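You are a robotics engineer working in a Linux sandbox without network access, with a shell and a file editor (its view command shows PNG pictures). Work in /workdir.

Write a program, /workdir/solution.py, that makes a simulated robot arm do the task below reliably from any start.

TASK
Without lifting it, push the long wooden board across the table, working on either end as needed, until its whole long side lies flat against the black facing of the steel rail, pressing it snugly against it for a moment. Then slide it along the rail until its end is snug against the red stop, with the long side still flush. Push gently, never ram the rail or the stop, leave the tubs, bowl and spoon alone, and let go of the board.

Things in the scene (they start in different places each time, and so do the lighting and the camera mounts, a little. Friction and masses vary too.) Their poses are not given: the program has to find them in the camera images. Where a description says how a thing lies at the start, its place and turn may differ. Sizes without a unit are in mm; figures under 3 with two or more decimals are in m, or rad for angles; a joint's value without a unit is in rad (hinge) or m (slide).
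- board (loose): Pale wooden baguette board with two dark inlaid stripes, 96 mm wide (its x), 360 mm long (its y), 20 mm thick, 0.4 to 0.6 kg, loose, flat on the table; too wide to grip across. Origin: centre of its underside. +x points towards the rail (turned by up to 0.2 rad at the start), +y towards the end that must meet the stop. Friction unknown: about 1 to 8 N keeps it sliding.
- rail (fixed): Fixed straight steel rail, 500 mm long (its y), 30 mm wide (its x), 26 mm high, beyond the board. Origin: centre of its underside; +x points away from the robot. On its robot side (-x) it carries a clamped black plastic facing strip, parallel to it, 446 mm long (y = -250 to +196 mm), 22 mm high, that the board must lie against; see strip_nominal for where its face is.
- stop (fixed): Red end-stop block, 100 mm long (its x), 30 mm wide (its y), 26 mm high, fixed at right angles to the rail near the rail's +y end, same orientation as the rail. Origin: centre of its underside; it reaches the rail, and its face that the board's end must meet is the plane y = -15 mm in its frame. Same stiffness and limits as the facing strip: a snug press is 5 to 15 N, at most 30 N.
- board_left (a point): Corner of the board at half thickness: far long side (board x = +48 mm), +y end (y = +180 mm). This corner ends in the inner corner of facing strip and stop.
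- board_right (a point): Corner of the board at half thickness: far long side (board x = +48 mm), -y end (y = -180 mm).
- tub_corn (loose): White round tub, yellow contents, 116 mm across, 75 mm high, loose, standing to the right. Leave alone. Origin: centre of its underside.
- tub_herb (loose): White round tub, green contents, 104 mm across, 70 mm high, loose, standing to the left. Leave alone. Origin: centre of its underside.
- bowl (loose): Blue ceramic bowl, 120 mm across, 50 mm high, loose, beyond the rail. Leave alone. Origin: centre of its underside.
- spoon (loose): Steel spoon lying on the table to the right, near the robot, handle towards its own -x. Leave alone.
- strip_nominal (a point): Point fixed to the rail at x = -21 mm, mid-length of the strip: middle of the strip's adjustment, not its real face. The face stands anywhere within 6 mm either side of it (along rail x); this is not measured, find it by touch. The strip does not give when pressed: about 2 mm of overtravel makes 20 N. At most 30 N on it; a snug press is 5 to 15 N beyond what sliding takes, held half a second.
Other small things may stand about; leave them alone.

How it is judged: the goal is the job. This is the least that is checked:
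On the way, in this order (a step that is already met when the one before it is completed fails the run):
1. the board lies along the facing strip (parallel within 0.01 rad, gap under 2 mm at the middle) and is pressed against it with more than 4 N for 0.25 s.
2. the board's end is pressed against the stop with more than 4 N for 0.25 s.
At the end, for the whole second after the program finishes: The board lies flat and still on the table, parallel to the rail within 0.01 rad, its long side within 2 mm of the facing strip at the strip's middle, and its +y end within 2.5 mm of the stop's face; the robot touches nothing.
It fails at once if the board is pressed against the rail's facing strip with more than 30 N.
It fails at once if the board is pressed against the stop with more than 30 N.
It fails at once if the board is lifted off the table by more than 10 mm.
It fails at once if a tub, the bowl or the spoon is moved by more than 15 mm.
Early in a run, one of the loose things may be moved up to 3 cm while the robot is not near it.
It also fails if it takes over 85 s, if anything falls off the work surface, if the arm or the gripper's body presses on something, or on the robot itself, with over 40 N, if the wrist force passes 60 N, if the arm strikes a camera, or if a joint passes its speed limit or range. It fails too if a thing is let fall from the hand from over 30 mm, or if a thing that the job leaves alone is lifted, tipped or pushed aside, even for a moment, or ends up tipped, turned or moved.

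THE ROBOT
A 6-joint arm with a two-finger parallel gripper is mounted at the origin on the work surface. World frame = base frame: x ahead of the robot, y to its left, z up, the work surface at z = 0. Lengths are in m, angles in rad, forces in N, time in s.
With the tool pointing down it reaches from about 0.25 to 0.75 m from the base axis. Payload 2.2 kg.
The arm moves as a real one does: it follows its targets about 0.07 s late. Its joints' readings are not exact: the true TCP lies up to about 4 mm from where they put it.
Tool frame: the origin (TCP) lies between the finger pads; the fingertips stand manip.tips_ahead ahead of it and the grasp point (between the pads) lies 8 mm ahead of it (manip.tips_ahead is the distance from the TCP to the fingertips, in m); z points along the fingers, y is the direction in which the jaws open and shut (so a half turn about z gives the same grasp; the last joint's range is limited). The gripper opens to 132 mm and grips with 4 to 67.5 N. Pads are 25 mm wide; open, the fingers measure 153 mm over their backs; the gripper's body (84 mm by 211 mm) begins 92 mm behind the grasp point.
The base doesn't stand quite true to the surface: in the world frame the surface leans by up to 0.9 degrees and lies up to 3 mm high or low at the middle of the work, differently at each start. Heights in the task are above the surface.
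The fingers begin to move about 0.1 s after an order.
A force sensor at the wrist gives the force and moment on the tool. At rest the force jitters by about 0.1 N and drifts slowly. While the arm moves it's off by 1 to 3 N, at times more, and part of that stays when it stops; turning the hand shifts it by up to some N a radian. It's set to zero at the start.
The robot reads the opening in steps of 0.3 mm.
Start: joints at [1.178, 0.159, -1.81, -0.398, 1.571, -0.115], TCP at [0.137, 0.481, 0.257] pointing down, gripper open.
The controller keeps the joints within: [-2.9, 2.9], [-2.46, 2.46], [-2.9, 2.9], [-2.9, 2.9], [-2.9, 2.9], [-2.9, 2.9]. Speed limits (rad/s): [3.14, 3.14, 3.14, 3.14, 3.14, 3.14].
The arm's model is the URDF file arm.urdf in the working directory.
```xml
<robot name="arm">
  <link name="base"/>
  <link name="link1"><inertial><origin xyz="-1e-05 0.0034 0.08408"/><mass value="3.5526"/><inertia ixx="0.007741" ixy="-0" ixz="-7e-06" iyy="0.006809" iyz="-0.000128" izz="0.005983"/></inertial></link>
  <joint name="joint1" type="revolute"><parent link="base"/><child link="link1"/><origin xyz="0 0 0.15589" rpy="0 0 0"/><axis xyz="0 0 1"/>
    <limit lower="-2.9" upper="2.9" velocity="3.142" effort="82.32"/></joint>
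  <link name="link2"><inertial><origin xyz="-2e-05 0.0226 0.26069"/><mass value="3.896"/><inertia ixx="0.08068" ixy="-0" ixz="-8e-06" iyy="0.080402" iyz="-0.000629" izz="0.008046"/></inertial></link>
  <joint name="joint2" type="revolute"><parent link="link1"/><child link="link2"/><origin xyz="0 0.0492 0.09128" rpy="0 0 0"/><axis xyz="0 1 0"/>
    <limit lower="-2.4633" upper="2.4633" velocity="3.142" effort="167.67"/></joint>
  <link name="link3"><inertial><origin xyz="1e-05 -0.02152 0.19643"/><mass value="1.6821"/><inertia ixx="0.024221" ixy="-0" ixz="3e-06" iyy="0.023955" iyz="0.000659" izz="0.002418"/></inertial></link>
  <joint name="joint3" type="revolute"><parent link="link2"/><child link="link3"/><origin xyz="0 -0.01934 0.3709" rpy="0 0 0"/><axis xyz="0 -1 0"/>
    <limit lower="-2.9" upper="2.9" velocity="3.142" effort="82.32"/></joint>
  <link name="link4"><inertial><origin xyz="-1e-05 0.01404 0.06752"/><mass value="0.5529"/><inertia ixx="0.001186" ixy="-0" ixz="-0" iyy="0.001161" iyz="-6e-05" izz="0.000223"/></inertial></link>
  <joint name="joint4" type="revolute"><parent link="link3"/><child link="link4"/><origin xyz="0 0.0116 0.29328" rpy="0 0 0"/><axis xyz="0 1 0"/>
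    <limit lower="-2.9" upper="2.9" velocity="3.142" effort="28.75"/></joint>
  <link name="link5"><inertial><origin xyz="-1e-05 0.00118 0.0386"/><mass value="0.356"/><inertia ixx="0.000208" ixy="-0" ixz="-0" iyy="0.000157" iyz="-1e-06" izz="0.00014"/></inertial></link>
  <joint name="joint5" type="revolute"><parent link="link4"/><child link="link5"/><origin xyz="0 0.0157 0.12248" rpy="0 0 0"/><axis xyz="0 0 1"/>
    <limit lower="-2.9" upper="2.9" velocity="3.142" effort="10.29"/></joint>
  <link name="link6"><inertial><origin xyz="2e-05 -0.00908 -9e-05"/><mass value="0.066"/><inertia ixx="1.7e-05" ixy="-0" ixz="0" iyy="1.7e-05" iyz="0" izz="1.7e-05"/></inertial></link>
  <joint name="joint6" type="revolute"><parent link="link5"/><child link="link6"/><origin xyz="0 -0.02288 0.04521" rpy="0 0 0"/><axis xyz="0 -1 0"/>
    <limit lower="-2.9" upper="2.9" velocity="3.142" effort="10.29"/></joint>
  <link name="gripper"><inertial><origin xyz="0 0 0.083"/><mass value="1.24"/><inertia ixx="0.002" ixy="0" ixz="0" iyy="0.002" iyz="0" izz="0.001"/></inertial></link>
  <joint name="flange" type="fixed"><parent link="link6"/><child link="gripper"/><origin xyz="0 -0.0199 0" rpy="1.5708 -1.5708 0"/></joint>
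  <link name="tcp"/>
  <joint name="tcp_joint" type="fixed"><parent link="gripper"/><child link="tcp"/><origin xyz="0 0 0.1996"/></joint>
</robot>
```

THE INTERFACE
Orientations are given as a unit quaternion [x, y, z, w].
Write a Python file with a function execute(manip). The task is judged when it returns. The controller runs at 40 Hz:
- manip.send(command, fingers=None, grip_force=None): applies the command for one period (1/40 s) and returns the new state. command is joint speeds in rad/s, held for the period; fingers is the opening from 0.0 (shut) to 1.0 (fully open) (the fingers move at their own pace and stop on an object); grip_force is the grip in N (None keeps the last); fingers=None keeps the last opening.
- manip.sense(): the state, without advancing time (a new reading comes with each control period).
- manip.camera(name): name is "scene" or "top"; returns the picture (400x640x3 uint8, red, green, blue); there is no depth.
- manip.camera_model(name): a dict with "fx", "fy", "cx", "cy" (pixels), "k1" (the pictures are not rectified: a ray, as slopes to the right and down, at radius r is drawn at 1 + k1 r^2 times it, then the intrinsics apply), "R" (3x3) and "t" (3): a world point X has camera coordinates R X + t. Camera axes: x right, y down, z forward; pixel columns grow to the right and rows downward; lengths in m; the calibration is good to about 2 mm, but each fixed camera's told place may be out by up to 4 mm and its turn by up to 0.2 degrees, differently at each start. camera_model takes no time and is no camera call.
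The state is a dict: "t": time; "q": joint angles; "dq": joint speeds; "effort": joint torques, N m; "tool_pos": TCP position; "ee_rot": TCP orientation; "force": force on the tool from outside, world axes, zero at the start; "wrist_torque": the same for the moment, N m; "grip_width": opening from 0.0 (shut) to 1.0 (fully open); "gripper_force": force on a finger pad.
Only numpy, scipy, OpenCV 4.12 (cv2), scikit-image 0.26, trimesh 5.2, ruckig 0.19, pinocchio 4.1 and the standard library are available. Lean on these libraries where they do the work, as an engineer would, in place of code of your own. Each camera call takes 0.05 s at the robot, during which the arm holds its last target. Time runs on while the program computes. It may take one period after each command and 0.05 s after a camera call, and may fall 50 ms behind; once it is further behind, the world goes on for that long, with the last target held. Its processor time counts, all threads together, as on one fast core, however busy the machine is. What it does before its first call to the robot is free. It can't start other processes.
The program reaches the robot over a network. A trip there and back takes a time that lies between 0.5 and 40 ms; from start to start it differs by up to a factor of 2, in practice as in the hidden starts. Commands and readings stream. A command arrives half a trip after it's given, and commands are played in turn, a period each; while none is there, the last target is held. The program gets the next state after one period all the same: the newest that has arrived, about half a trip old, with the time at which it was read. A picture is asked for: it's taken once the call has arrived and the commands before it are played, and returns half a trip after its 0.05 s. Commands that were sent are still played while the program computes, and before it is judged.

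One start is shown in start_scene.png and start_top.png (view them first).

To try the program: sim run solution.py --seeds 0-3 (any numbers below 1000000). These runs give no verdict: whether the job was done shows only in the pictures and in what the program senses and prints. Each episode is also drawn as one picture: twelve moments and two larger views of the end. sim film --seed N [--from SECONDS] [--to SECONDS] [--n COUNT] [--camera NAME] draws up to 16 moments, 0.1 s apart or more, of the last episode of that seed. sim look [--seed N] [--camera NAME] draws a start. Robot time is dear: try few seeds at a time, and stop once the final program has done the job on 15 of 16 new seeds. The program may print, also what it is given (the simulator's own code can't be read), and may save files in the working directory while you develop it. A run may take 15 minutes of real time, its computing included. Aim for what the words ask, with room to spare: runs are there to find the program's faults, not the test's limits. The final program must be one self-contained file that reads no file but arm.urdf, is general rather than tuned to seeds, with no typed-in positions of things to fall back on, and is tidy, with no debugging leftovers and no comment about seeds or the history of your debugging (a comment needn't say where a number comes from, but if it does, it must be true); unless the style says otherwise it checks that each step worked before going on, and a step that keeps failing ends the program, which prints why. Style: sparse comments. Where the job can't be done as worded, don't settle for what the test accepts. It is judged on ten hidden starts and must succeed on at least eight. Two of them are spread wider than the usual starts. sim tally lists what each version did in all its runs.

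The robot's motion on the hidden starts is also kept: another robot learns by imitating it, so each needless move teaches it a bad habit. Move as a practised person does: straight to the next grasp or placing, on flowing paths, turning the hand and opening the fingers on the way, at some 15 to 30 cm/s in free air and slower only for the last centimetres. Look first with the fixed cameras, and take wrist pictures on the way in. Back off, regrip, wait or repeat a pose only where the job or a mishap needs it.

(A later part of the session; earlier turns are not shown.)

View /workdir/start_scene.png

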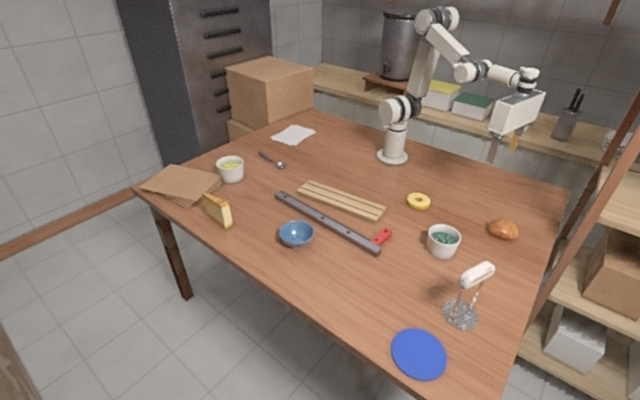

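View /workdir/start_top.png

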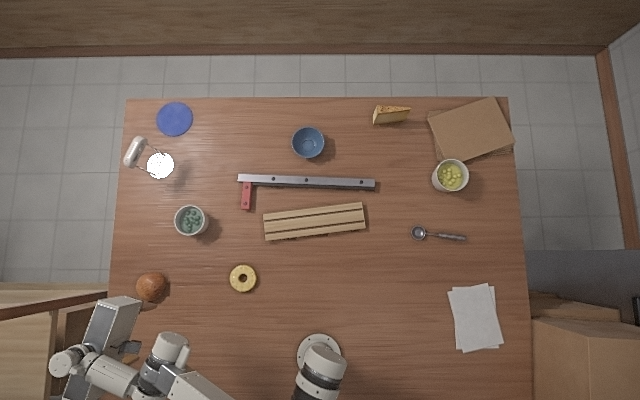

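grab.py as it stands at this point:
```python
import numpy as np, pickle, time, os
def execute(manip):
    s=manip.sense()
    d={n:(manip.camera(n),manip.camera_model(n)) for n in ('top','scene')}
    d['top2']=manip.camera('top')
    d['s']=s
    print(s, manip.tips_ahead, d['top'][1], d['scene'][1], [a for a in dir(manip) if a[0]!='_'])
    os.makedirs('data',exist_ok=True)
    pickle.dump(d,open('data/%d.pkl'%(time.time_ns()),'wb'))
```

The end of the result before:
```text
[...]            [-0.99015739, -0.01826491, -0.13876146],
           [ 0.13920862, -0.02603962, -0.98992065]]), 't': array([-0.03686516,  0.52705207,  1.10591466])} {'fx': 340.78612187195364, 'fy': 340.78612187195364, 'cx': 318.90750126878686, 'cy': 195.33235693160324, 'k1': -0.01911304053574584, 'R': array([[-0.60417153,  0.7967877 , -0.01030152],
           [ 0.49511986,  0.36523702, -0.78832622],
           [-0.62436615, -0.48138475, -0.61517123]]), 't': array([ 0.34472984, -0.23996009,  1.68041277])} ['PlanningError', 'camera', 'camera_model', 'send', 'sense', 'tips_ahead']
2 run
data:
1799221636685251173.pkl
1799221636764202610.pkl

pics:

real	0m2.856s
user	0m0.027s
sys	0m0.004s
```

```bash
cd /workdir; rm data/*; sed -i '/print(s/d' grab.py
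for i in $(seq 0 15); do sim run grab.py --seeds $i >/dev/null; mv data/1[0-9][0-9][0-9]*.pkl data/s$i.pk; done; ls data pics
cat > mont.py <<'E'
import pickle,cv2,numpy as np
ims=[pickle.load(open(f'data/s{i}.pk','rb'))['top'][0][70:370,110:530] for i in range(16)]
cv2.imwrite('m.png',np.vstack([np.hstack(ims[i*4:i*4+4]) for i in range(4)])[...,::-1])
ims=[pickle.load(open(f'data/s{i}.pk','rb'))['scene'][0][90:340,130:550] for i in range(16)]
cv2.imwrite('m2.png',np.vstack([np.hstack(ims[i*4:i*4+4]) for i in range(4)])[...,::-1])
E
python3 mont.py
```

View /workdir/m.png

View /workdir/m2.png

```text
data:
s0.pk
s1.pk
s10.pk
s11.pk
s12.pk
s13.pk
s14.pk
s15.pk
s2.pk
s3.pk
s4.pk
s5.pk
s6.pk
s7.pk
s8.pk
s9.pk

pics:
```

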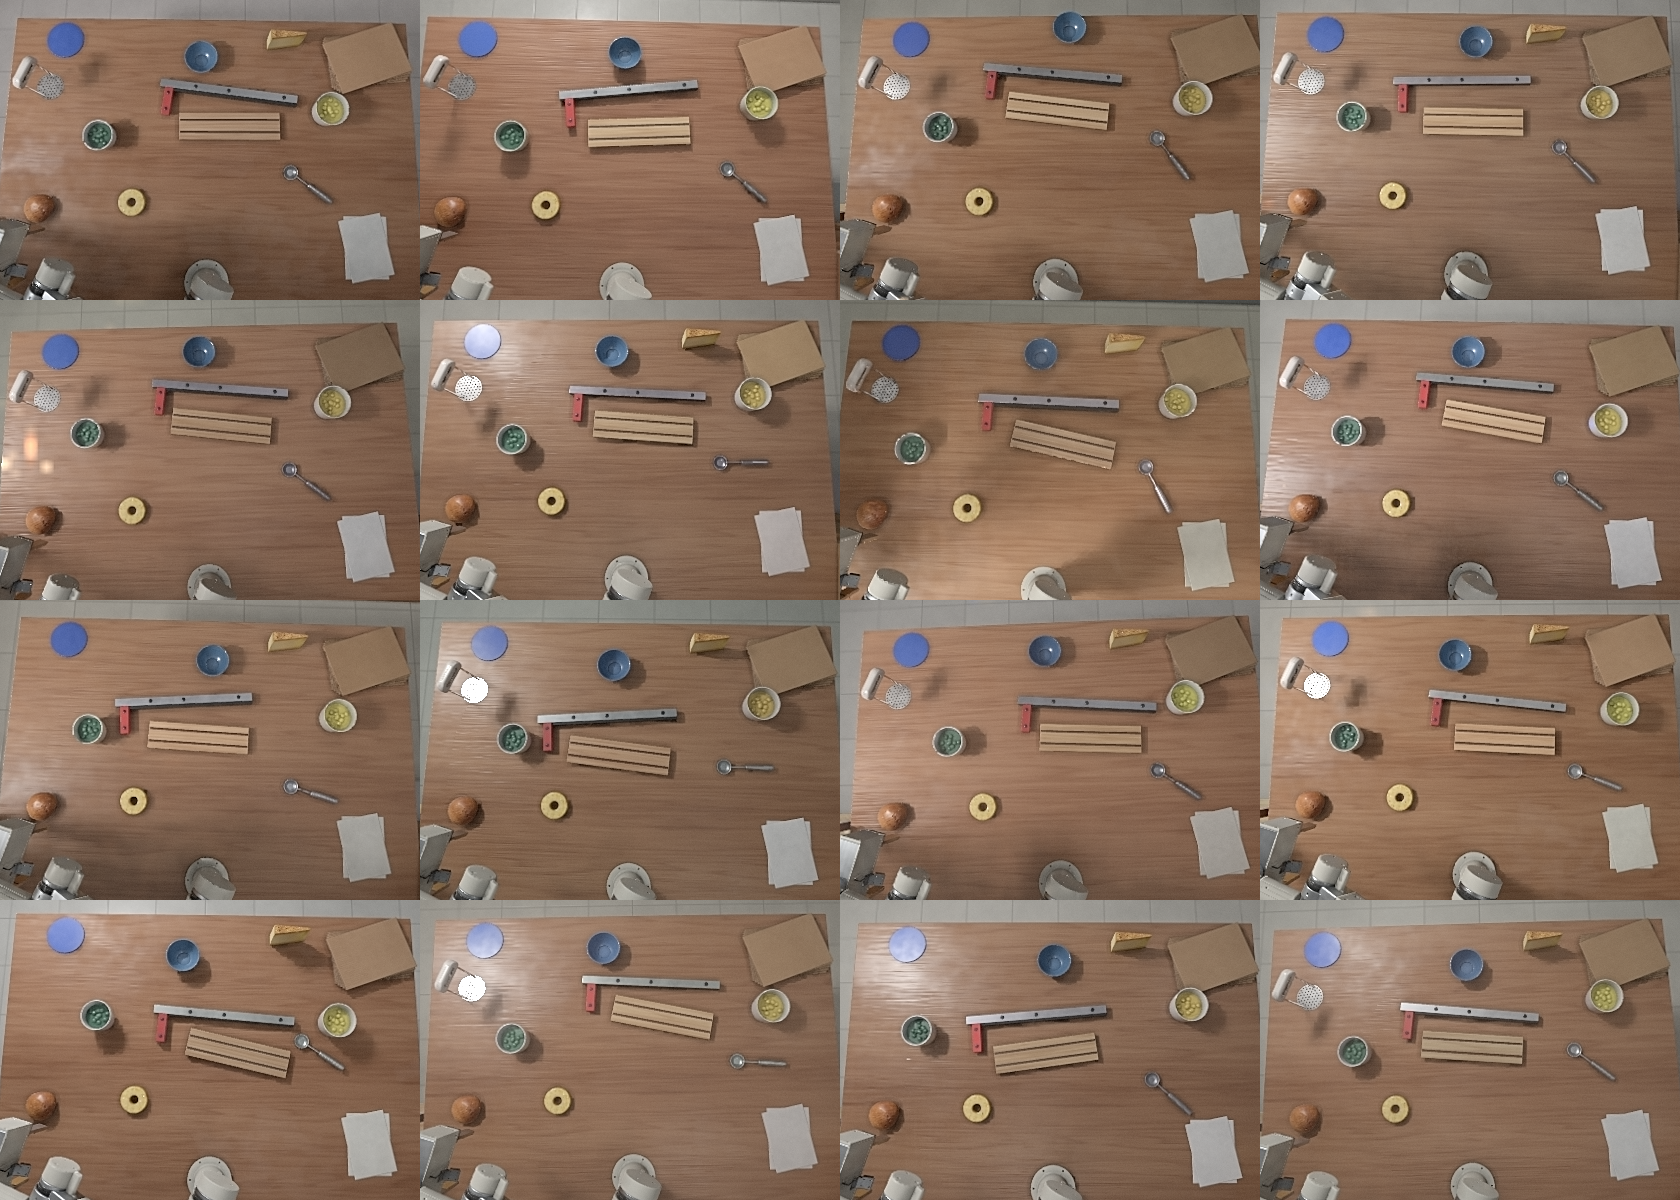

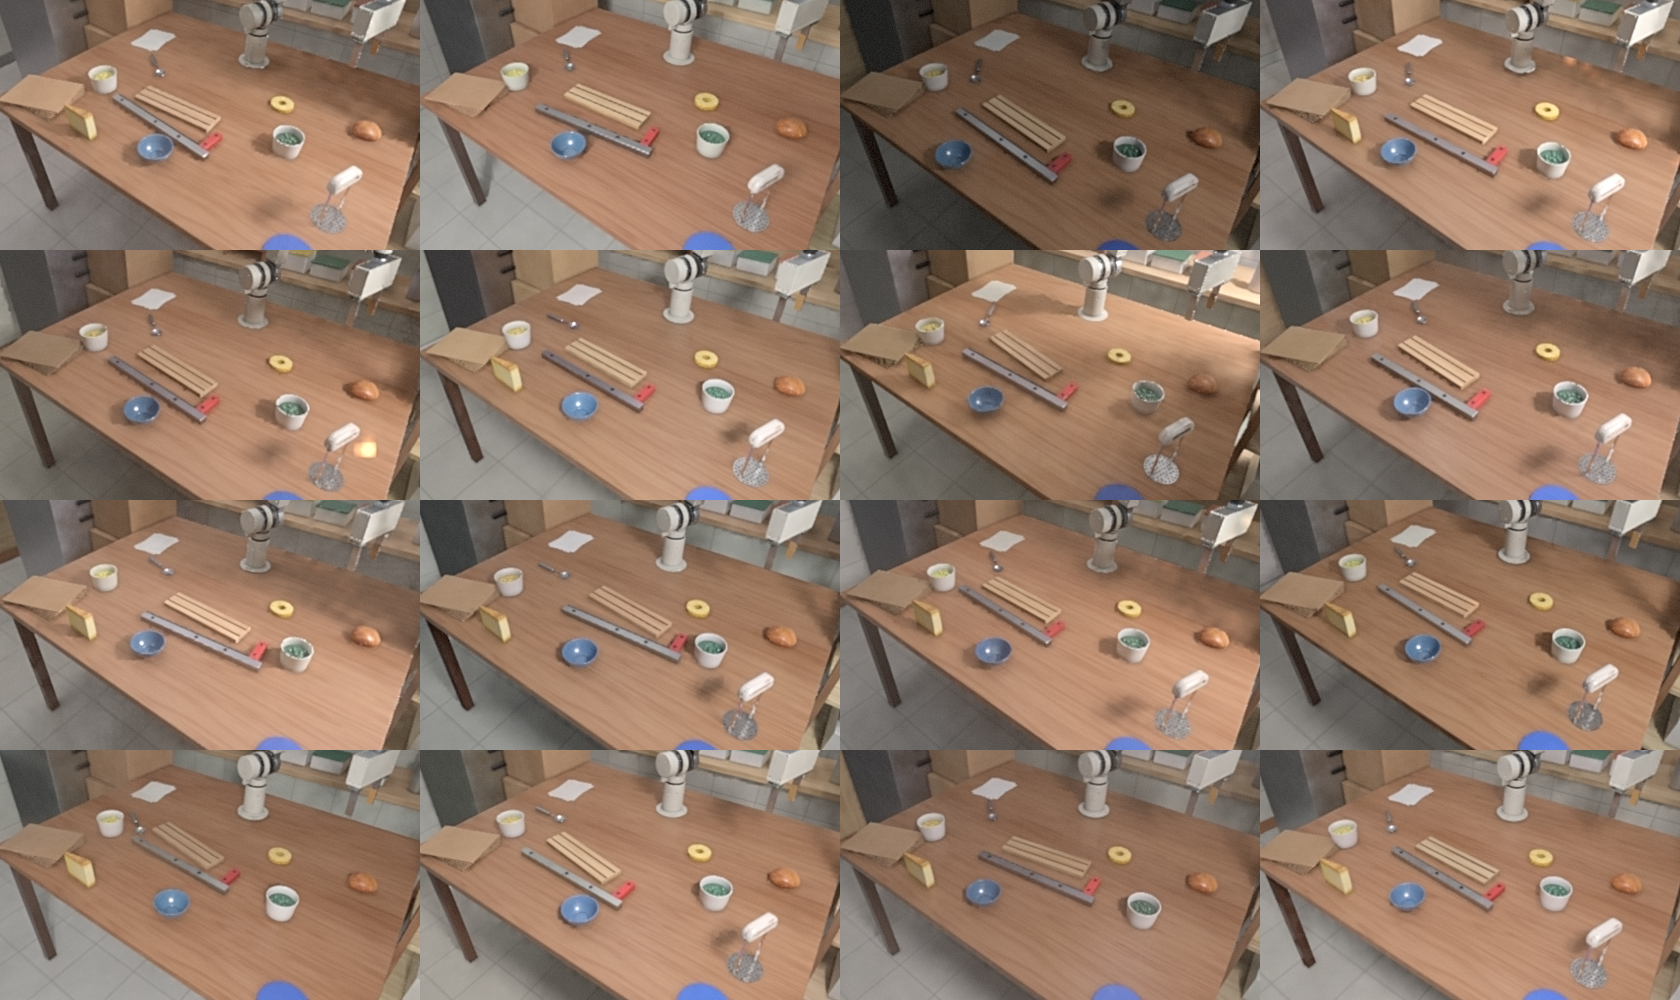

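```bash
cd /workdir; cat > rect.py <<'E'
import pickle,cv2,numpy as np,sys
def proj(m,P):
    c=P@m['R'].T+m['t']; u=c[...,:2]/c[...,2:]
    u=u*(1+m['k1']*(u**2).sum(-1,keepdims=True))
    return u*[m['fx'],m['fy']]+[m['cx'],m['cy']]
def rect(im,m,z,res=.001):
    x=np.arange(.72,.28,-res);y=np.arange(.42,-.42,-res)
    X,Y=np.meshgrid(x,y,indexing='ij')
    p=proj(m,np.stack([X,Y,X*0+z],-1)).astype('f4')
    return cv2.remap(im,p[...,0],p[...,1],cv2.INTER_CUBIC)
if __name__=='__main__':
  rows=[]
  for i in (2,6,12):
    d=pickle.load(open(f'data/s{i}.pk','rb'))
    rows.append(np.hstack([rect(*d[c],.022) for c in('top','scene')]))
    print([-d[c][1]['R'].T@d[c][1]['t'] for c in('top','scene')])
  cv2.imwrite('m.png',np.vstack(rows)[...,::-1])
E
python3 rect.py; python3 -c "
import cv2
a=cv2.imread('start_scene.png')[50:180,450:580];b=cv2.imread('start_top.png')[280:400,40:170]
cv2.imwrite('m2.png',cv2.hconcat([cv2.resize(x,(780,780),interpolation=cv2.INTER_CUBIC) for x in (a,b)]))"
```

View /workdir/m.png

View /workdir/m2.png

```text
[array([ 0.34692023, -0.03921386,  1.16481079]), array([1.35328167, 0.61672618, 0.8616606 ])]
[array([ 0.3618984 , -0.01832052,  1.16830784]), array([1.39316695, 0.62505668, 0.85702798])]
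[array([0.35070717, 0.00246446, 1.17211489]), array([1.38671039, 0.63564611, 0.84344156])]
```

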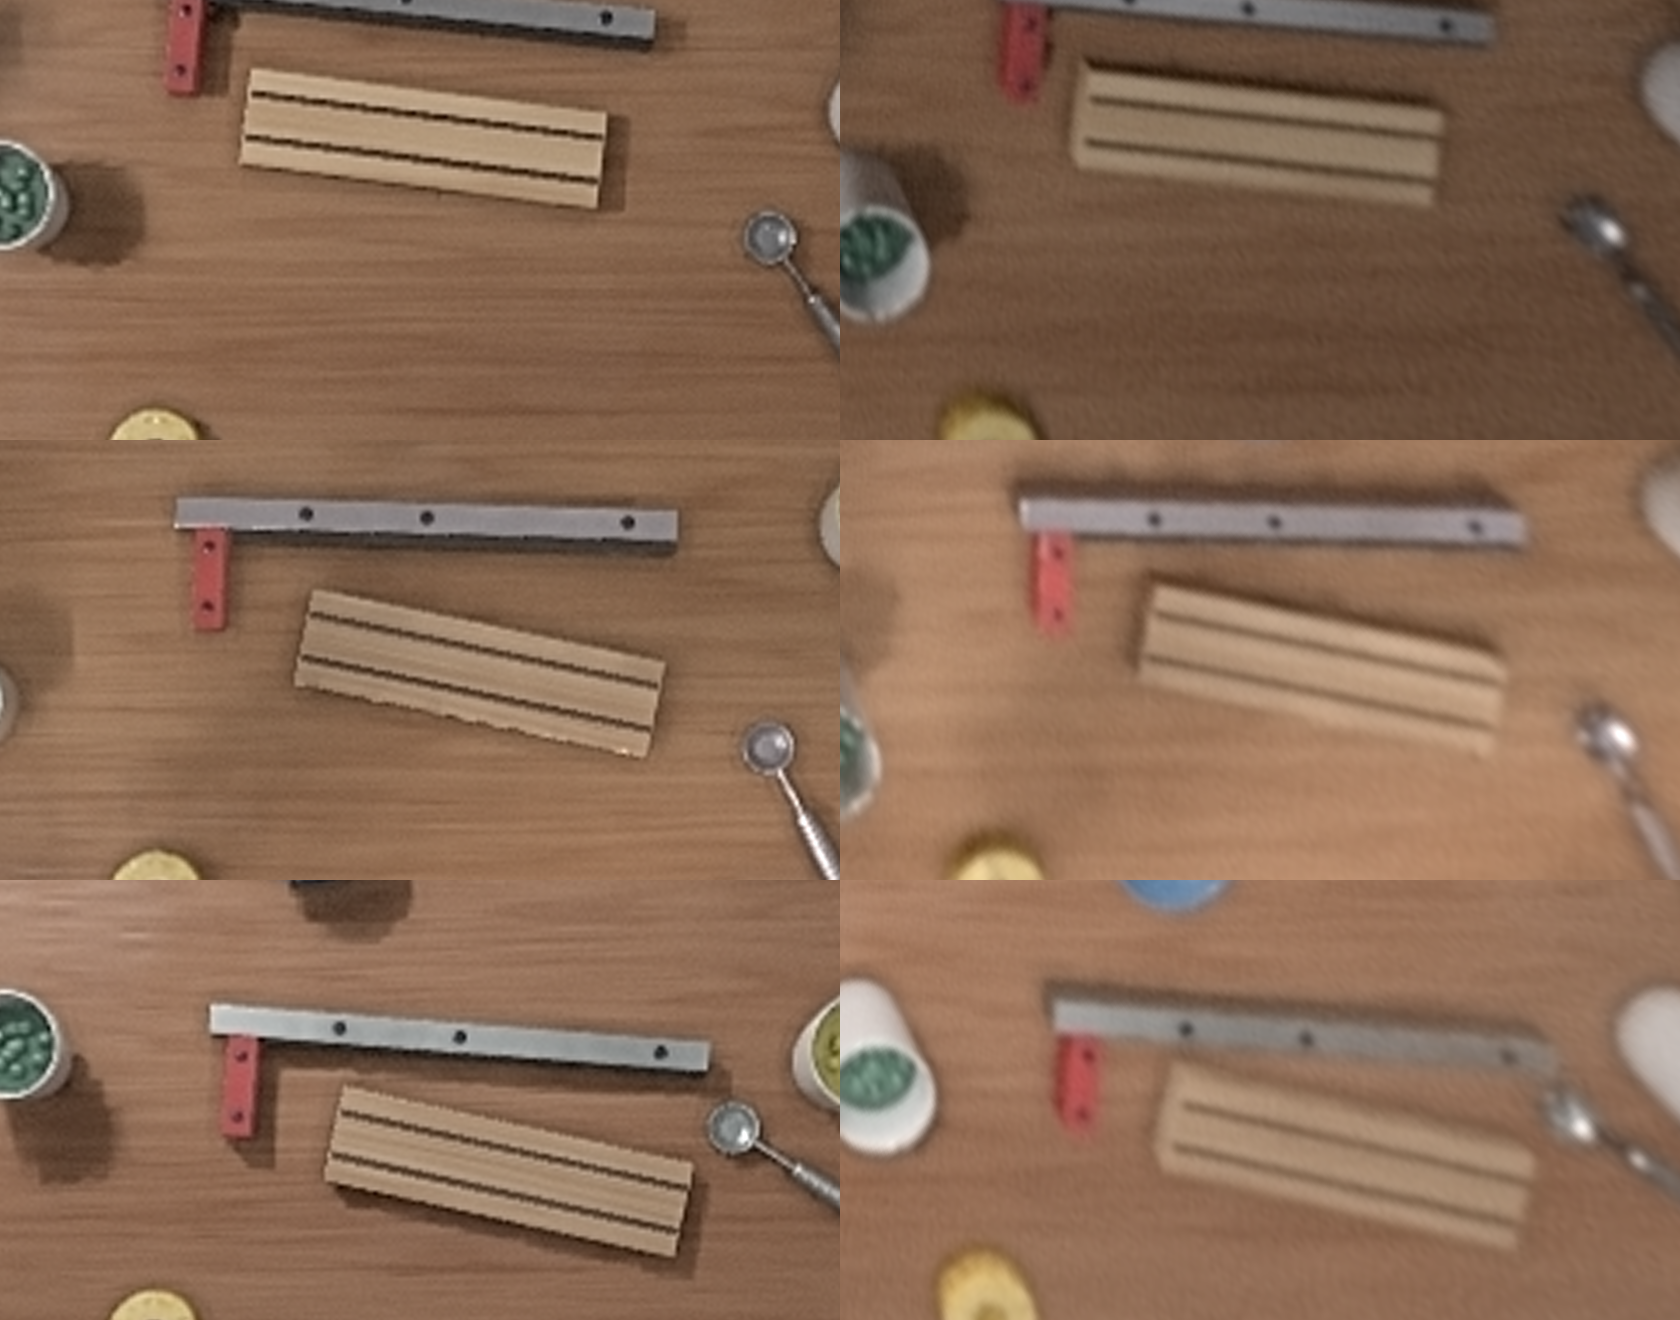

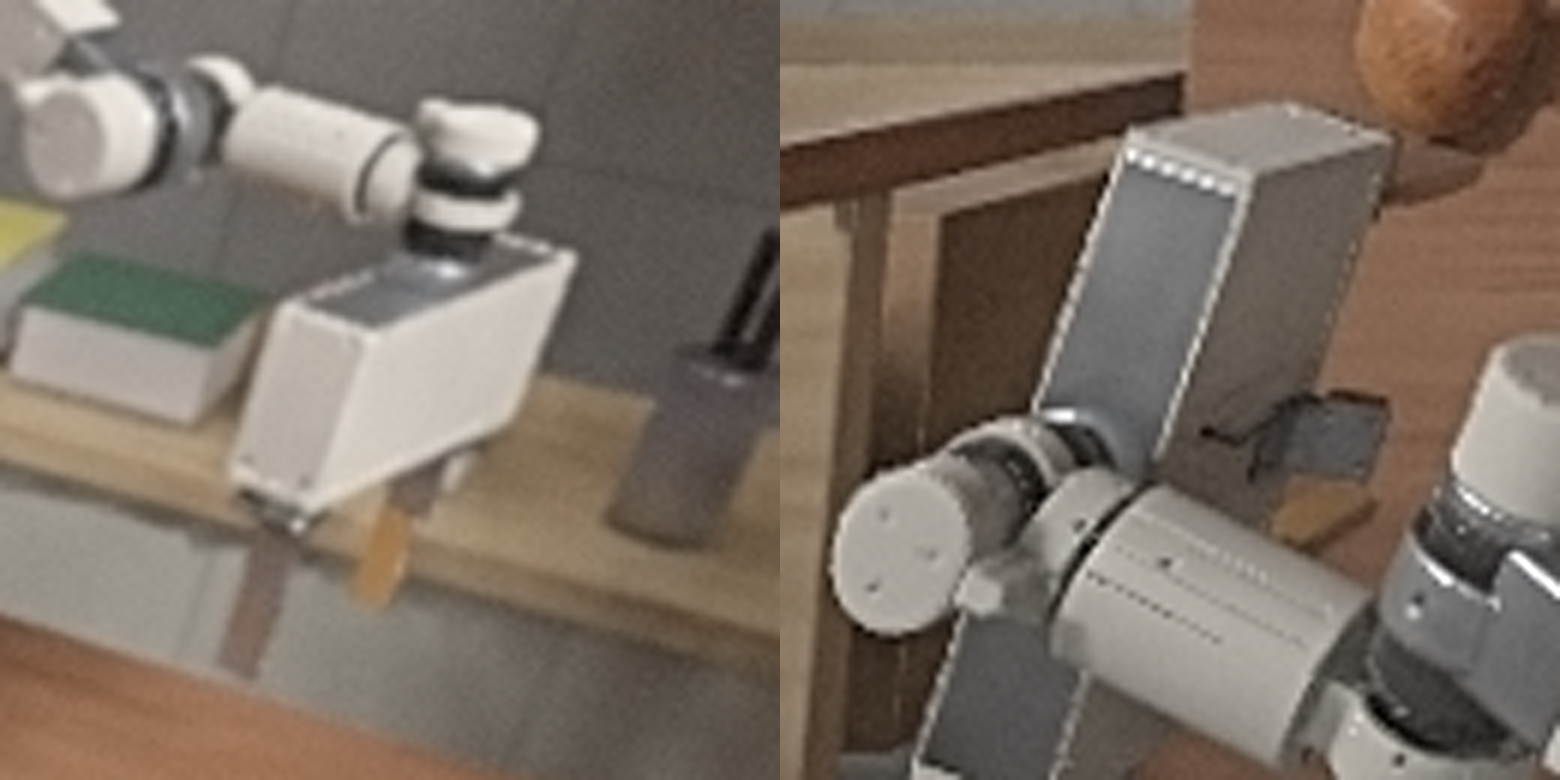

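```bash
cd /workdir; cat > vis.py <<'E'
import cv2
import numpy as np
from scipy.ndimage import gaussian_filter1d, uniform_filter1d
from scipy.stats import siegelslopes

BOARD_W, BOARD_L, BOARD_H = 0.096, 0.360, 0.020
STRIPE_X = 0.022
RAIL_W, RAIL_L, RAIL_H = 0.030, 0.500, 0.026
STOP_L, STOP_W = 0.100, 0.030


class Failure(Exception):
    pass


def to_world(pose, x, y):
    c, s = np.cos(pose[2]), np.sin(pose[2])
    return np.array([pose[0] + c * x - s * y, pose[1] + s * x + c * y])


def compose(pose, local):
    return np.array([*to_world(pose, local[0], local[1]), pose[2] + local[2]])


def relative(frame, pose):
    return compose((0, 0, -frame[2]), np.subtract(pose, (frame[0], frame[1], 0)))


def span(half, step):
    n = round(half / step)
    return np.arange(-n, n + 1) * step


class View:
    """One picture, sampled on metric grids that lie on horizontal planes."""

    def __init__(self, manip, name):
        self.log_rgb = np.log(manip.camera(name).astype(np.float32) + 8)
        self.model = manip.camera_model(name)

    def sample(self, pose, xs, ys, z):
        m = self.model
        R, t = np.asarray(m["R"]), np.asarray(m["t"])
        c, s = np.cos(pose[2]), np.sin(pose[2])
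        origin, ex, ey = R @ (pose[0], pose[1], z) + t, R @ (c, s, 0), R @ (-s, c, 0)
        u, v, w = (np.add.outer(np.float32(origin[i] + ex[i] * xs), np.float32(ey[i] * ys)) for i in range(3))
        u, v = u / w, v / w
        bend = 1 + float(m["k1"]) * (u * u + v * v)
        return cv2.remap(self.log_rgb, u * bend * float(m["fx"]) + float(m["cx"]),
                         v * bend * float(m["fy"]) + float(m["cy"]), cv2.INTER_LINEAR, borderMode=cv2.BORDER_REPLICATE)


def peak(values, at):
    """Sub-sample place of the maximum."""
    i = int(np.clip(np.argmax(values), 1, len(values) - 2))
    a, b, c = values[i - 1:i + 2]
    return at[i] + (at[1] - at[0]) * np.clip(0.5 * (c - a) / max(2 * b - a - c, 1e-9), -1, 1)


def shifted(a, n):
    return np.roll(a, n, axis=0)


def stripe_response(patch, step):
    """High where a pair of dark lines runs along y, either side of the sample."""
    green = patch[..., 1]
    flank, half = round(0.010 / step), round(STRIPE_X / step)
    ridge = np.minimum(shifted(green, flank), shifted(green, -flank)) - green
    return np.minimum(shifted(ridge, half), shifted(ridge, -half))


def search_board(view, guess, reach_x, reach_y, reach_yaw):
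    step = 0.002
    xs, ys = span(reach_x + 0.034, step), span(reach_y + BOARD_L / 2, 2 * step)
    inside = np.outer(abs(xs) <= reach_x, abs(ys) <= reach_y)
    best, best_score = None, -np.inf
    for turn in span(reach_yaw, 0.025):
        frame = compose(guess, (0, 0, turn))
        response = np.clip(stripe_response(view.sample(frame, xs, ys, BOARD_H), step), -0.05, 0.25)
        score = np.where(inside, uniform_filter1d(response, round(BOARD_L / (2 * step)), axis=1), -np.inf)
        i, j = np.unravel_index(np.argmax(score), score.shape)
        if score[i, j] > best_score:
            best, best_score = compose(frame, (xs[i], ys[j], 0)), score[i, j]
    return best


def fit_line(response, xs, ys, pieces):
    """Robust line through the maxima of response, as a small change of pose."""
    found = [peak(part.mean(1), xs) for part in np.array_split(response, pieces, axis=1)]
    along = np.array([part.mean() for part in np.array_split(ys, pieces)])
    slope, offset = siegelslopes(found, along)
    good = abs(found - (offset + slope * along)) < 0.0012
    if good.sum() > 2:
        slope, offset = np.polyfit(along[good], np.array(found)[good], 1)
    return (offset, 0, -np.arctan(slope)), good.mean()


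def refine_board(view, pose):
    step = 0.001
    xs, ys = span(0.040, step), span(BOARD_L / 2 + 0.040, step)
    near, body = abs(xs) < 0.0065, abs(ys) < BOARD_L / 2 - 0.010
    for _ in range(3):
        green = view.sample(pose, xs, ys, BOARD_H)[..., 1]
        ridge = (shifted(green, 9) + shifted(green, -9)) / 2 - gaussian_filter1d(green, 1.5, axis=0)
        half = round(STRIPE_X / step)
        pair = (shifted(ridge, half) + shifted(ridge, -half))[near] / 2
        change, support = fit_line(pair[:, body], xs[near], ys[body], 14)
        profile = pair[len(pair) // 2]
        contrast = np.median(profile[body])
        edge = gaussian_filter1d(np.clip(profile, 0, contrast), 0.005 / step, order=1)
        n = round(BOARD_L / step)
        slide = peak(edge[:-n] - edge[n:], ys[:-n] + BOARD_L / 2)
        pose = compose(pose, np.add(change, (0, slide, 0)))
    return pose, support, contrast


def find_stop(view):
    step = 0.002
    area = (0.55, 0.0, 0.0)
    xs, ys = span(0.35, step), span(0.55, step)
    patch = cv2.GaussianBlur(view.sample(area, xs, ys, RAIL_H), (0, 0), 1)
    red, green, blue = np.moveaxis(patch, -1, 0)
    redness = (red - green) - 1.5 * (green - blue)
    score = cv2.blur(redness, (13, 45)) - cv2.blur(redness, (35, 65))
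    i, j = np.unravel_index(np.argmax(score), score.shape)
    return compose(area, (xs[i], ys[j], 0)), score[i, j]


def find_rail(view):
    """The corner frame: on the rail's centre line, level with the stop's face."""
    stop, strength = find_stop(view)
    step = 0.001
    xs, ys = span(0.035, step), np.arange(-0.44, -0.03, 0.004)
    best, best_score = None, -np.inf
    for turn in span(0.5, 0.025):
        frame = compose(compose(stop, (0, 0, turn)), ((STOP_L + RAIL_W) / 2, 0, 0))
        patch = view.sample(frame, xs, ys, RAIL_H)
        grey = (patch[..., 2] - patch[..., 0]).mean(1)
        score = (uniform_filter1d(grey, 26) - shifted(uniform_filter1d(grey, 8), -21))[21:-21]
        if score.max() > best_score:
            best, best_score = compose(frame, (xs[21 + score.argmax()], 0, 0)), score.max()
    rail = best
    for _ in range(3):
        patch = view.sample(rail, xs, ys, RAIL_H)
        far_edge = -gaussian_filter1d(patch[..., 2] - patch[..., 0], 2.5, axis=0, order=1)
        near = abs(xs - RAIL_W / 2) < 0.010
        change, support = fit_line(far_edge[near], xs[near] - RAIL_W / 2, ys, 14)
        rail = compose(rail, change)
    ys = span(0.04, step)
    patch = view.sample(rail, span(0.035, step) - (STOP_L + RAIL_W) / 2, ys, RAIL_H).mean(0)
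    edge = gaussian_filter1d(patch[:, 0] - patch[:, 1], 2, order=1)
    n = round(STOP_W / step)
    return compose(rail, (0, peak(edge[:-n] - edge[n:], ys[:-n]), 0)), strength, best_score, support
E
cat > tv.py <<'E'
import pickle,time,numpy as np,cv2
from vis import *
np.set_printoptions(precision=1,suppress=True,linewidth=200)
class M:
    def __init__(s,d):s.d=d
    def camera(s,n):return s.d[n][0]
    def camera_model(s,n):return s.d[n][1]
ims=[]
for i in range(16):
    m=M(pickle.load(open(f'data/s{i}.pk','rb')))
    t=time.time();v=View(m,'top');r,*q=find_rail(v)
    b,*qb=refine_board(v,search_board(v,compose(r,(-.15,-.24,0)),.12,.12,.4));t=time.time()-t
    v2=View(m,'scene'); t2=time.time();b2,*qb2=refine_board(v2,search_board(v2,b,.045,.045,.15));t2=time.time()-t2
    r2,*q2=find_rail(v2)
    print(i,r*1e3,'%.2f %.2f %.2f'%tuple(q),relative(r,b)*1e3,'%.2f %.2f'%tuple(qb),relative(b,b2)*1e3,'%.2f %.2f'%tuple(qb2),relative(r,r2)*1e3,'%.3f %.3f'%(t,t2))
    xs=np.arange(.04,-.24,-.001);ys=np.arange(.06,-.5,-.001)
    im=np.clip(np.exp(v.sample(r,xs,ys,.024))-8,0,255).astype('u1')
    px=lambda p:(int((.06-p[1])*1e3),int((.04-p[0])*1e3))
    rb=relative(r,b)
    cv2.polylines(im,[np.array([px(to_world(rb,x*.048,y*.18)) for x,y in((1,1),(1,-1),(-1,-1),(-1,1))]),np.array([px(p) for p in((.015,.05),(.015,-.45),(-.015,-.45),(-.015,0),(-.115,0),(-.115,.03),(-.015,.03),(-.015,.05))])],True,(0,255,0))
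    ims.append(im)
cv2.imwrite('m.png',np.vstack([np.hstack(ims[i*3:i*3+3]) for i in range(5)])[...,::-1])
E
python3 tv.py
```

View /workdir/m.png

```text
0 [ 687.8  121.6 -120.4] 0.36 0.41 1.00 [-126.3 -212.7  128.2] 1.00 0.94 [-4.1 -3.3 15.8] 1.00 0.21 [-0.7 16.4 14.4] 0.040 0.007
1 [650.1 183.8 111.9] 0.31 0.39 0.79 [-154.8 -215.2  -64.3] 1.00 0.73 [ 9.7 -0.9  0.5] 1.00 0.24 [19.9 11.9 -7.9] 0.028 0.006
2 [739.4 205.7 -99.2] 0.33 0.40 1.00 [-134.4 -224.3  -26.8] 1.00 0.97 [-5.5 -1.4 14. ] 1.00 0.39 [-1.1 18.6  8.1] 0.029 0.007
3 [678.5 218.   20.9] 0.32 0.34 1.00 [-151.6 -234.7  -25.9] 1.00 0.76 [3.7 2.7 4.2] 1.00 0.22 [ 5.7 19.3  5.2] 0.031 0.007
4 [712.6 137.7 -99.1] 0.33 0.38 1.00 [-137.2 -207.9  -28.2] 1.00 0.65 [-8.1 -7.9 -1.6] 1.00 0.22 [ 0.9 15.8 -2.9] 0.030 0.013
5 [662.7 152.3 -56.5] 0.31 0.35 1.00 [-124.  -221.3  -22.8] 1.00 0.74 [ 2.2 -5.  18.2] 1.00 0.23 [ 5.7 13.5 18. ] 0.029 0.007
6 [647.1 188.3 -24.9] 0.34 0.38 1.00 [-151.7 -251.9 -179.9] 1.00 0.66 [-0.6 -5.3  3.2] 1.00 0.22 [ 4.7 11.6  4.5] 0.030 0.007
7 [715.8 158.9 -67.9] 0.36 0.34 1.00 [-140.8 -238.7  -86.9] 1.00 0.74 [-4.2  0.1 11. ] 1.00 0.26 [-2.6 17.9 11.9] 0.031 0.007
8 [615.7 290.7  69.7] 0.32 0.39 1.00 [-140.7 -240.4 -114.7] 1.00 0.85 [ 5.8  0.1 -2.5] 1.00 0.22 [13.2 17.7 -2.5] 0.030 0.007
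9 [573.6 284.4  63.9] 0.29 0.38 1.00 [-141.8 -228.4 -175.7] 1.00 0.80 [-4.1 -1.7 -2.9] 1.00 0.25 [ 3.9 18.4  2.7] 0.030 0.008
10 [633.3  83.1 -83.9] 0.28 0.40 1.00 [-125.7 -214.3   26.7] 1.00 0.72 [2.8 1.9 6. ] 1.00 0.19 [ 8.9 20.   4.4] 0.030 0.007
11 [ 626.4  107.1 -111.2] 0.34 0.40 1.00 [-135.6 -233.1   57.8] 1.00 0.81 [ 7.7 -4.8 -4.6] 1.00 0.25 [14.4 18.4 -2.6] 0.031 0.007
12 [578.1 152.5 -78.1] 0.34 0.39 1.00 [-129.9 -252.6 -140.4] 1.00 0.68 [ 4.8 -2.5 -5. ] 1.00 0.18 [11.2 16.8 -9.1] 0.026 0.006
13 [698.4 123.8 -61.1] 0.28 0.34 1.00 [-125.  -239.4 -148.1] 1.00 0.65 [-6.8 -6.6  0.4] 1.00 0.27 [-2.8 15.3  8.7] 0.026 0.006
14 [573.6 258.3  89.3] 0.32 0.37 1.00 [-138.2 -215.3   52.7] 1.00 0.67 [ 3.6  1.  -4. ] 1.00 0.18 [ 7.9 17.7  0. ] 0.028 0.006
15 [ 622.7  189.4 -113.4] 0.24 0.34 1.00 [-125.9 -214.7   24. ] 1.00 0.68 [ 3.6  5.8 12. ] 1.00 0.26 [ 4.6 21.9 15.8] 0.027 0.006
```

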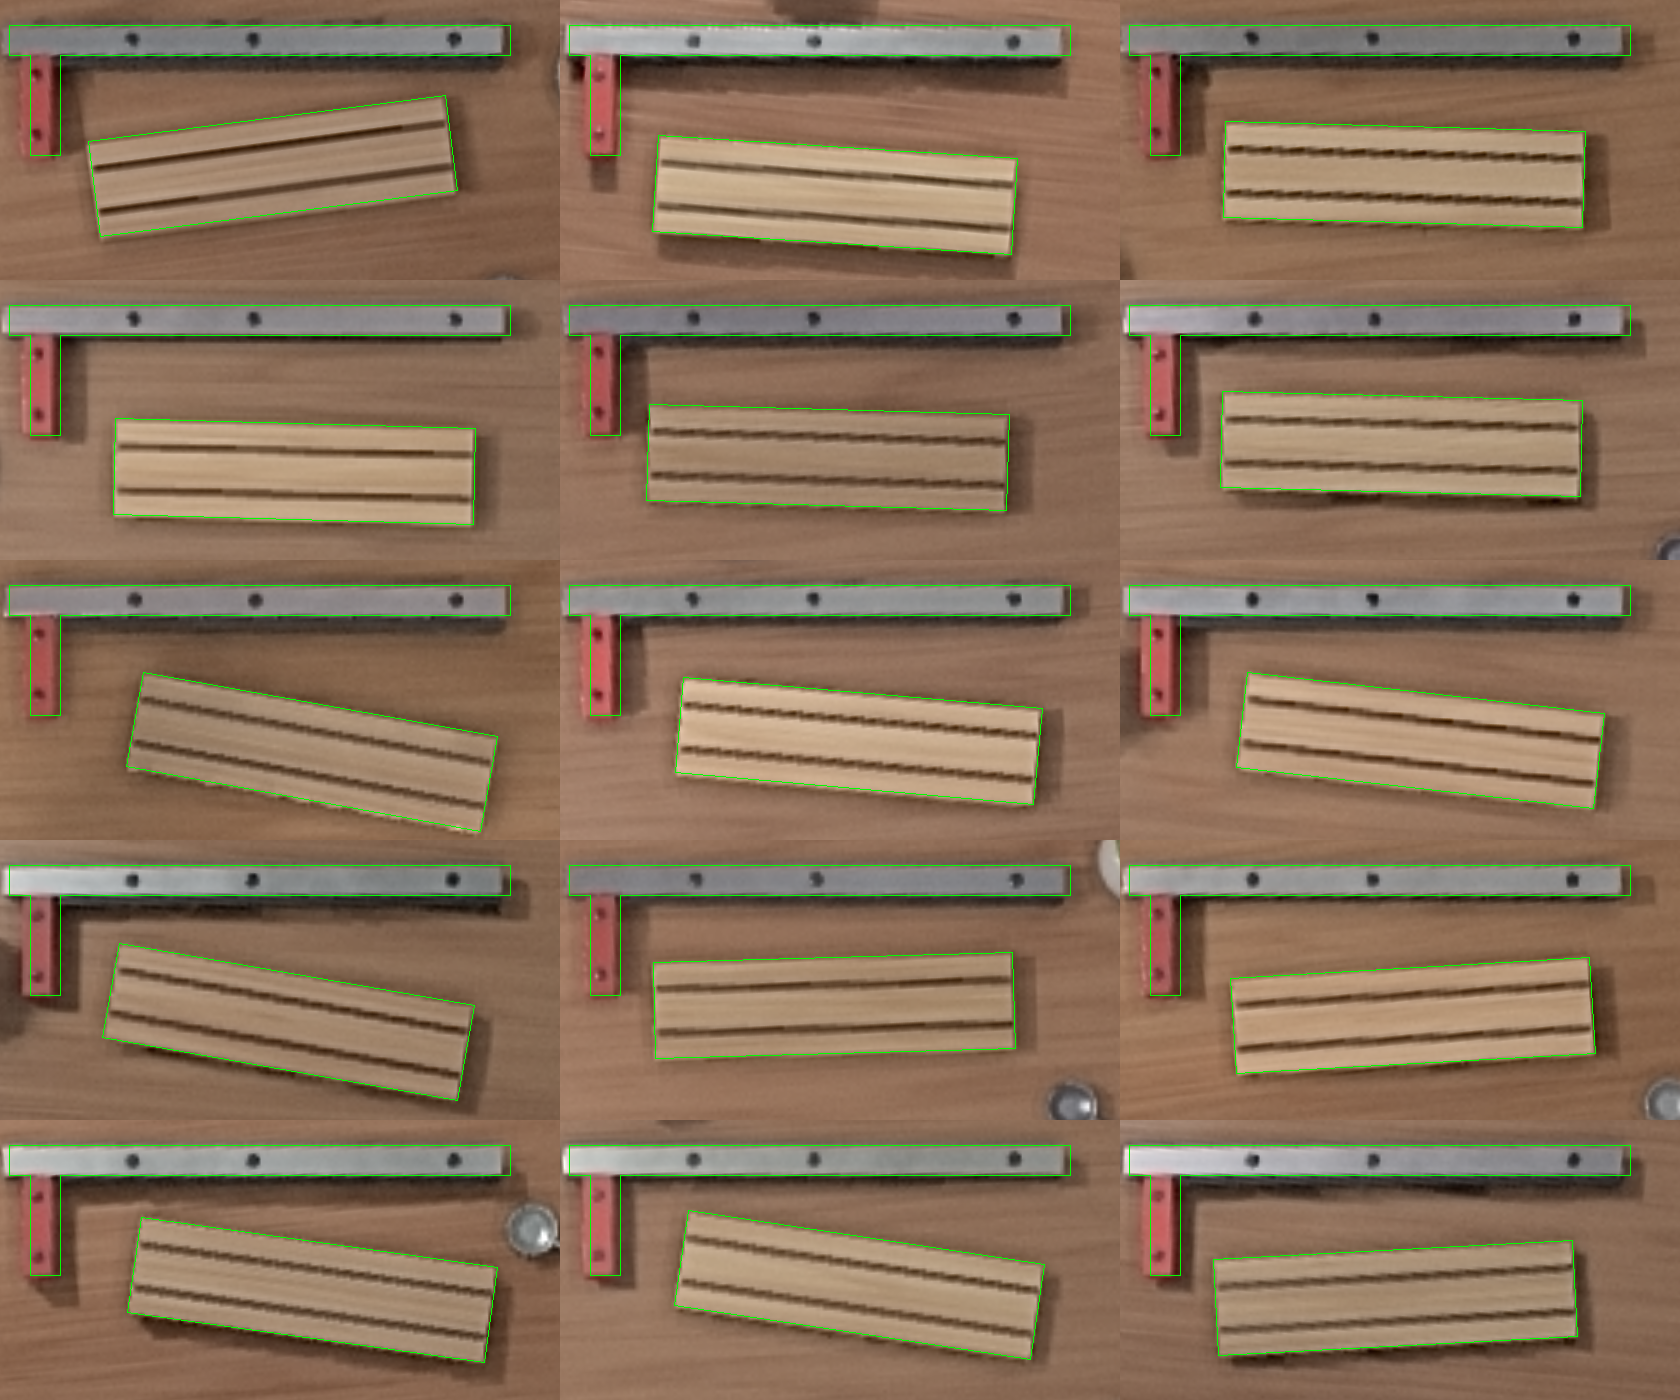

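```bash
cd /workdir; python3 - <<'E'
s=open('vis.py').read()
i=s.index("    ys = span(0.04, step)")
s=s[:i]+'''    ys = span(0.03, step)
    red = view.sample(rail, span(0.040, step) - (STOP_L + RAIL_W) / 2, ys, RAIL_H)[..., 0]
    red = cv2.GaussianBlur(red, (0, 0), 2).T
    bolts = (np.minimum(shifted(red, 8), shifted(red, -8)) - red).clip(0).mean(1)
    near = abs(ys) < 0.012
    return compose(rail, (0, peak(bolts[near], ys[near]) - STOP_W / 2, 0)), strength, best_score, support


def clearance_map(view, rail, board):
    step=0.003
    xs, ys = np.arange(-0.36, 0.06, step), np.arange(-0.72, 0.0, step)
    patch = cv2.GaussianBlur(view.sample(rail, xs, ys, 0.015), (0, 0), 0.8)
    tint = np.uint8(np.clip(128 + 100 * (patch[..., 1:] - patch[..., :1]), 0, 255))
    odd = sum(cv2.absdiff(c, cv2.medianBlur(c, 71)).astype(int) for c in cv2.split(tint))
    return odd
'''
open('vis.py','w').write(s)
s=open('tv.py').read()
s=s.replace("    ims.append(im)","    ims.append(im);o=clearance_map(v,r,b)[::-1,::-1];os_.append(cv2.resize(np.dstack([np.clip(o*4,0,255),np.clip(o*4,0,255),(o>30)*255]).astype('u1'),None,fx=1.7,fy=1.7))").replace("ims=[]","ims=[];os_=[]")
s+="cv2.imwrite('m2.png',np.vstack([np.hstack(os_[i*4:i*4+4]) for i in range(4)]))\n"
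open('tv.py','w').write(s)
E
python3 tv.py
```

View /workdir/m2.png

```text
0 [ 688.7  129.7 -120.4] 0.36 0.41 1.00 [-126.3 -220.9  128.2] 1.00 0.94 [-4.1 -3.3 15.8] 1.00 0.21 [-0.5 -5.4 14.4] 0.036 0.007
1 [649.3 190.3 111.9] 0.31 0.39 0.79 [-154.8 -221.7  -64.3] 1.00 0.73 [ 9.7 -0.9  0.5] 1.00 0.24 [19.8 -3.4 -7.9] 0.029 0.007
2 [740.3 214.3 -99.2] 0.33 0.40 1.00 [-134.4 -232.9  -26.8] 1.00 0.97 [-5.5 -1.4 14. ] 1.00 0.39 [-1.  -3.2  8.1] 0.029 0.006
3 [678.3 224.8  20.9] 0.32 0.34 1.00 [-151.6 -241.5  -25.9] 1.00 0.76 [3.7 2.7 4.2] 1.00 0.22 [5.7 1.  5.2] 0.029 0.006
4 [713.2 144.4 -99.1] 0.33 0.38 1.00 [-137.2 -214.6  -28.2] 1.00 0.65 [-8.1 -7.9 -1.6] 1.00 0.22 [ 0.9 -4.6 -2.9] 0.027 0.011
5 [662.9 157.2 -56.5] 0.31 0.35 1.00 [-124.  -226.1  -22.8] 1.00 0.74 [ 2.2 -5.  18.2] 1.00 0.23 [ 5.9 -4.5 18. ] 0.028 0.006
6 [647.2 194.5 -24.9] 0.34 0.38 1.00 [-151.7 -258.  -179.9] 1.00 0.66 [-0.6 -5.3  3.2] 1.00 0.22 [ 4.7 -6.9  4.5] 0.027 0.006
7 [716.3 166.8 -67.9] 0.36 0.34 1.00 [-140.8 -246.7  -86.9] 1.00 0.74 [-4.2  0.2 11. ] 1.00 0.26 [-2.4 -2.7 11.9] 0.028 0.006
8 [615.2 297.6  69.7] 0.32 0.39 1.00 [-140.7 -247.3 -114.7] 1.00 0.85 [ 5.8  0.1 -2.5] 1.00 0.22 [13.2 -0.7 -2.5] 0.028 0.006
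9 [573.2 291.7  63.9] 0.29 0.38 1.00 [-141.8 -235.8 -175.7] 1.00 0.80 [-4.1 -1.7 -2.9] 1.00 0.25 [4.  0.2 2.7] 0.027 0.006
10 [633.6  86.7 -83.9] 0.28 0.40 1.00 [-125.7 -217.9   26.7] 1.00 0.72 [2.8 1.9 6. ] 1.00 0.19 [8.9 1.  4.4] 0.027 0.006
11 [ 627.2  113.6 -111.2] 0.34 0.40 1.00 [-135.6 -239.6   57.8] 1.00 0.81 [ 7.7 -4.8 -4.6] 1.00 0.25 [14.3 -2.7 -2.6] 0.028 0.007
12 [578.7 159.5 -78.1] 0.34 0.39 1.00 [-129.9 -259.7 -140.4] 1.00 0.68 [ 4.8 -2.5 -5. ] 1.00 0.18 [11.1 -3.7 -9.1] 0.030 0.006
13 [698.8 130.3 -61.1] 0.28 0.34 1.00 [-125.  -246.  -148.1] 1.00 0.65 [-6.8 -6.6  0.4] 1.00 0.27 [-2.7 -5.6  8.7] 0.027 0.006
14 [572.9 265.3  89.3] 0.32 0.37 1.00 [-138.2 -222.4   52.7] 1.00 0.67 [ 3.6  1.  -4. ] 1.00 0.18 [7.9 0.6 0. ] 0.030 0.006
15 [ 623.5  196.  -113.4] 0.24 0.34 1.00 [-125.9 -221.3   24. ] 1.00 0.68 [ 3.6  5.8 12.1] 1.00 0.26 [ 4.8  3.  15.8] 0.030 0.006
```

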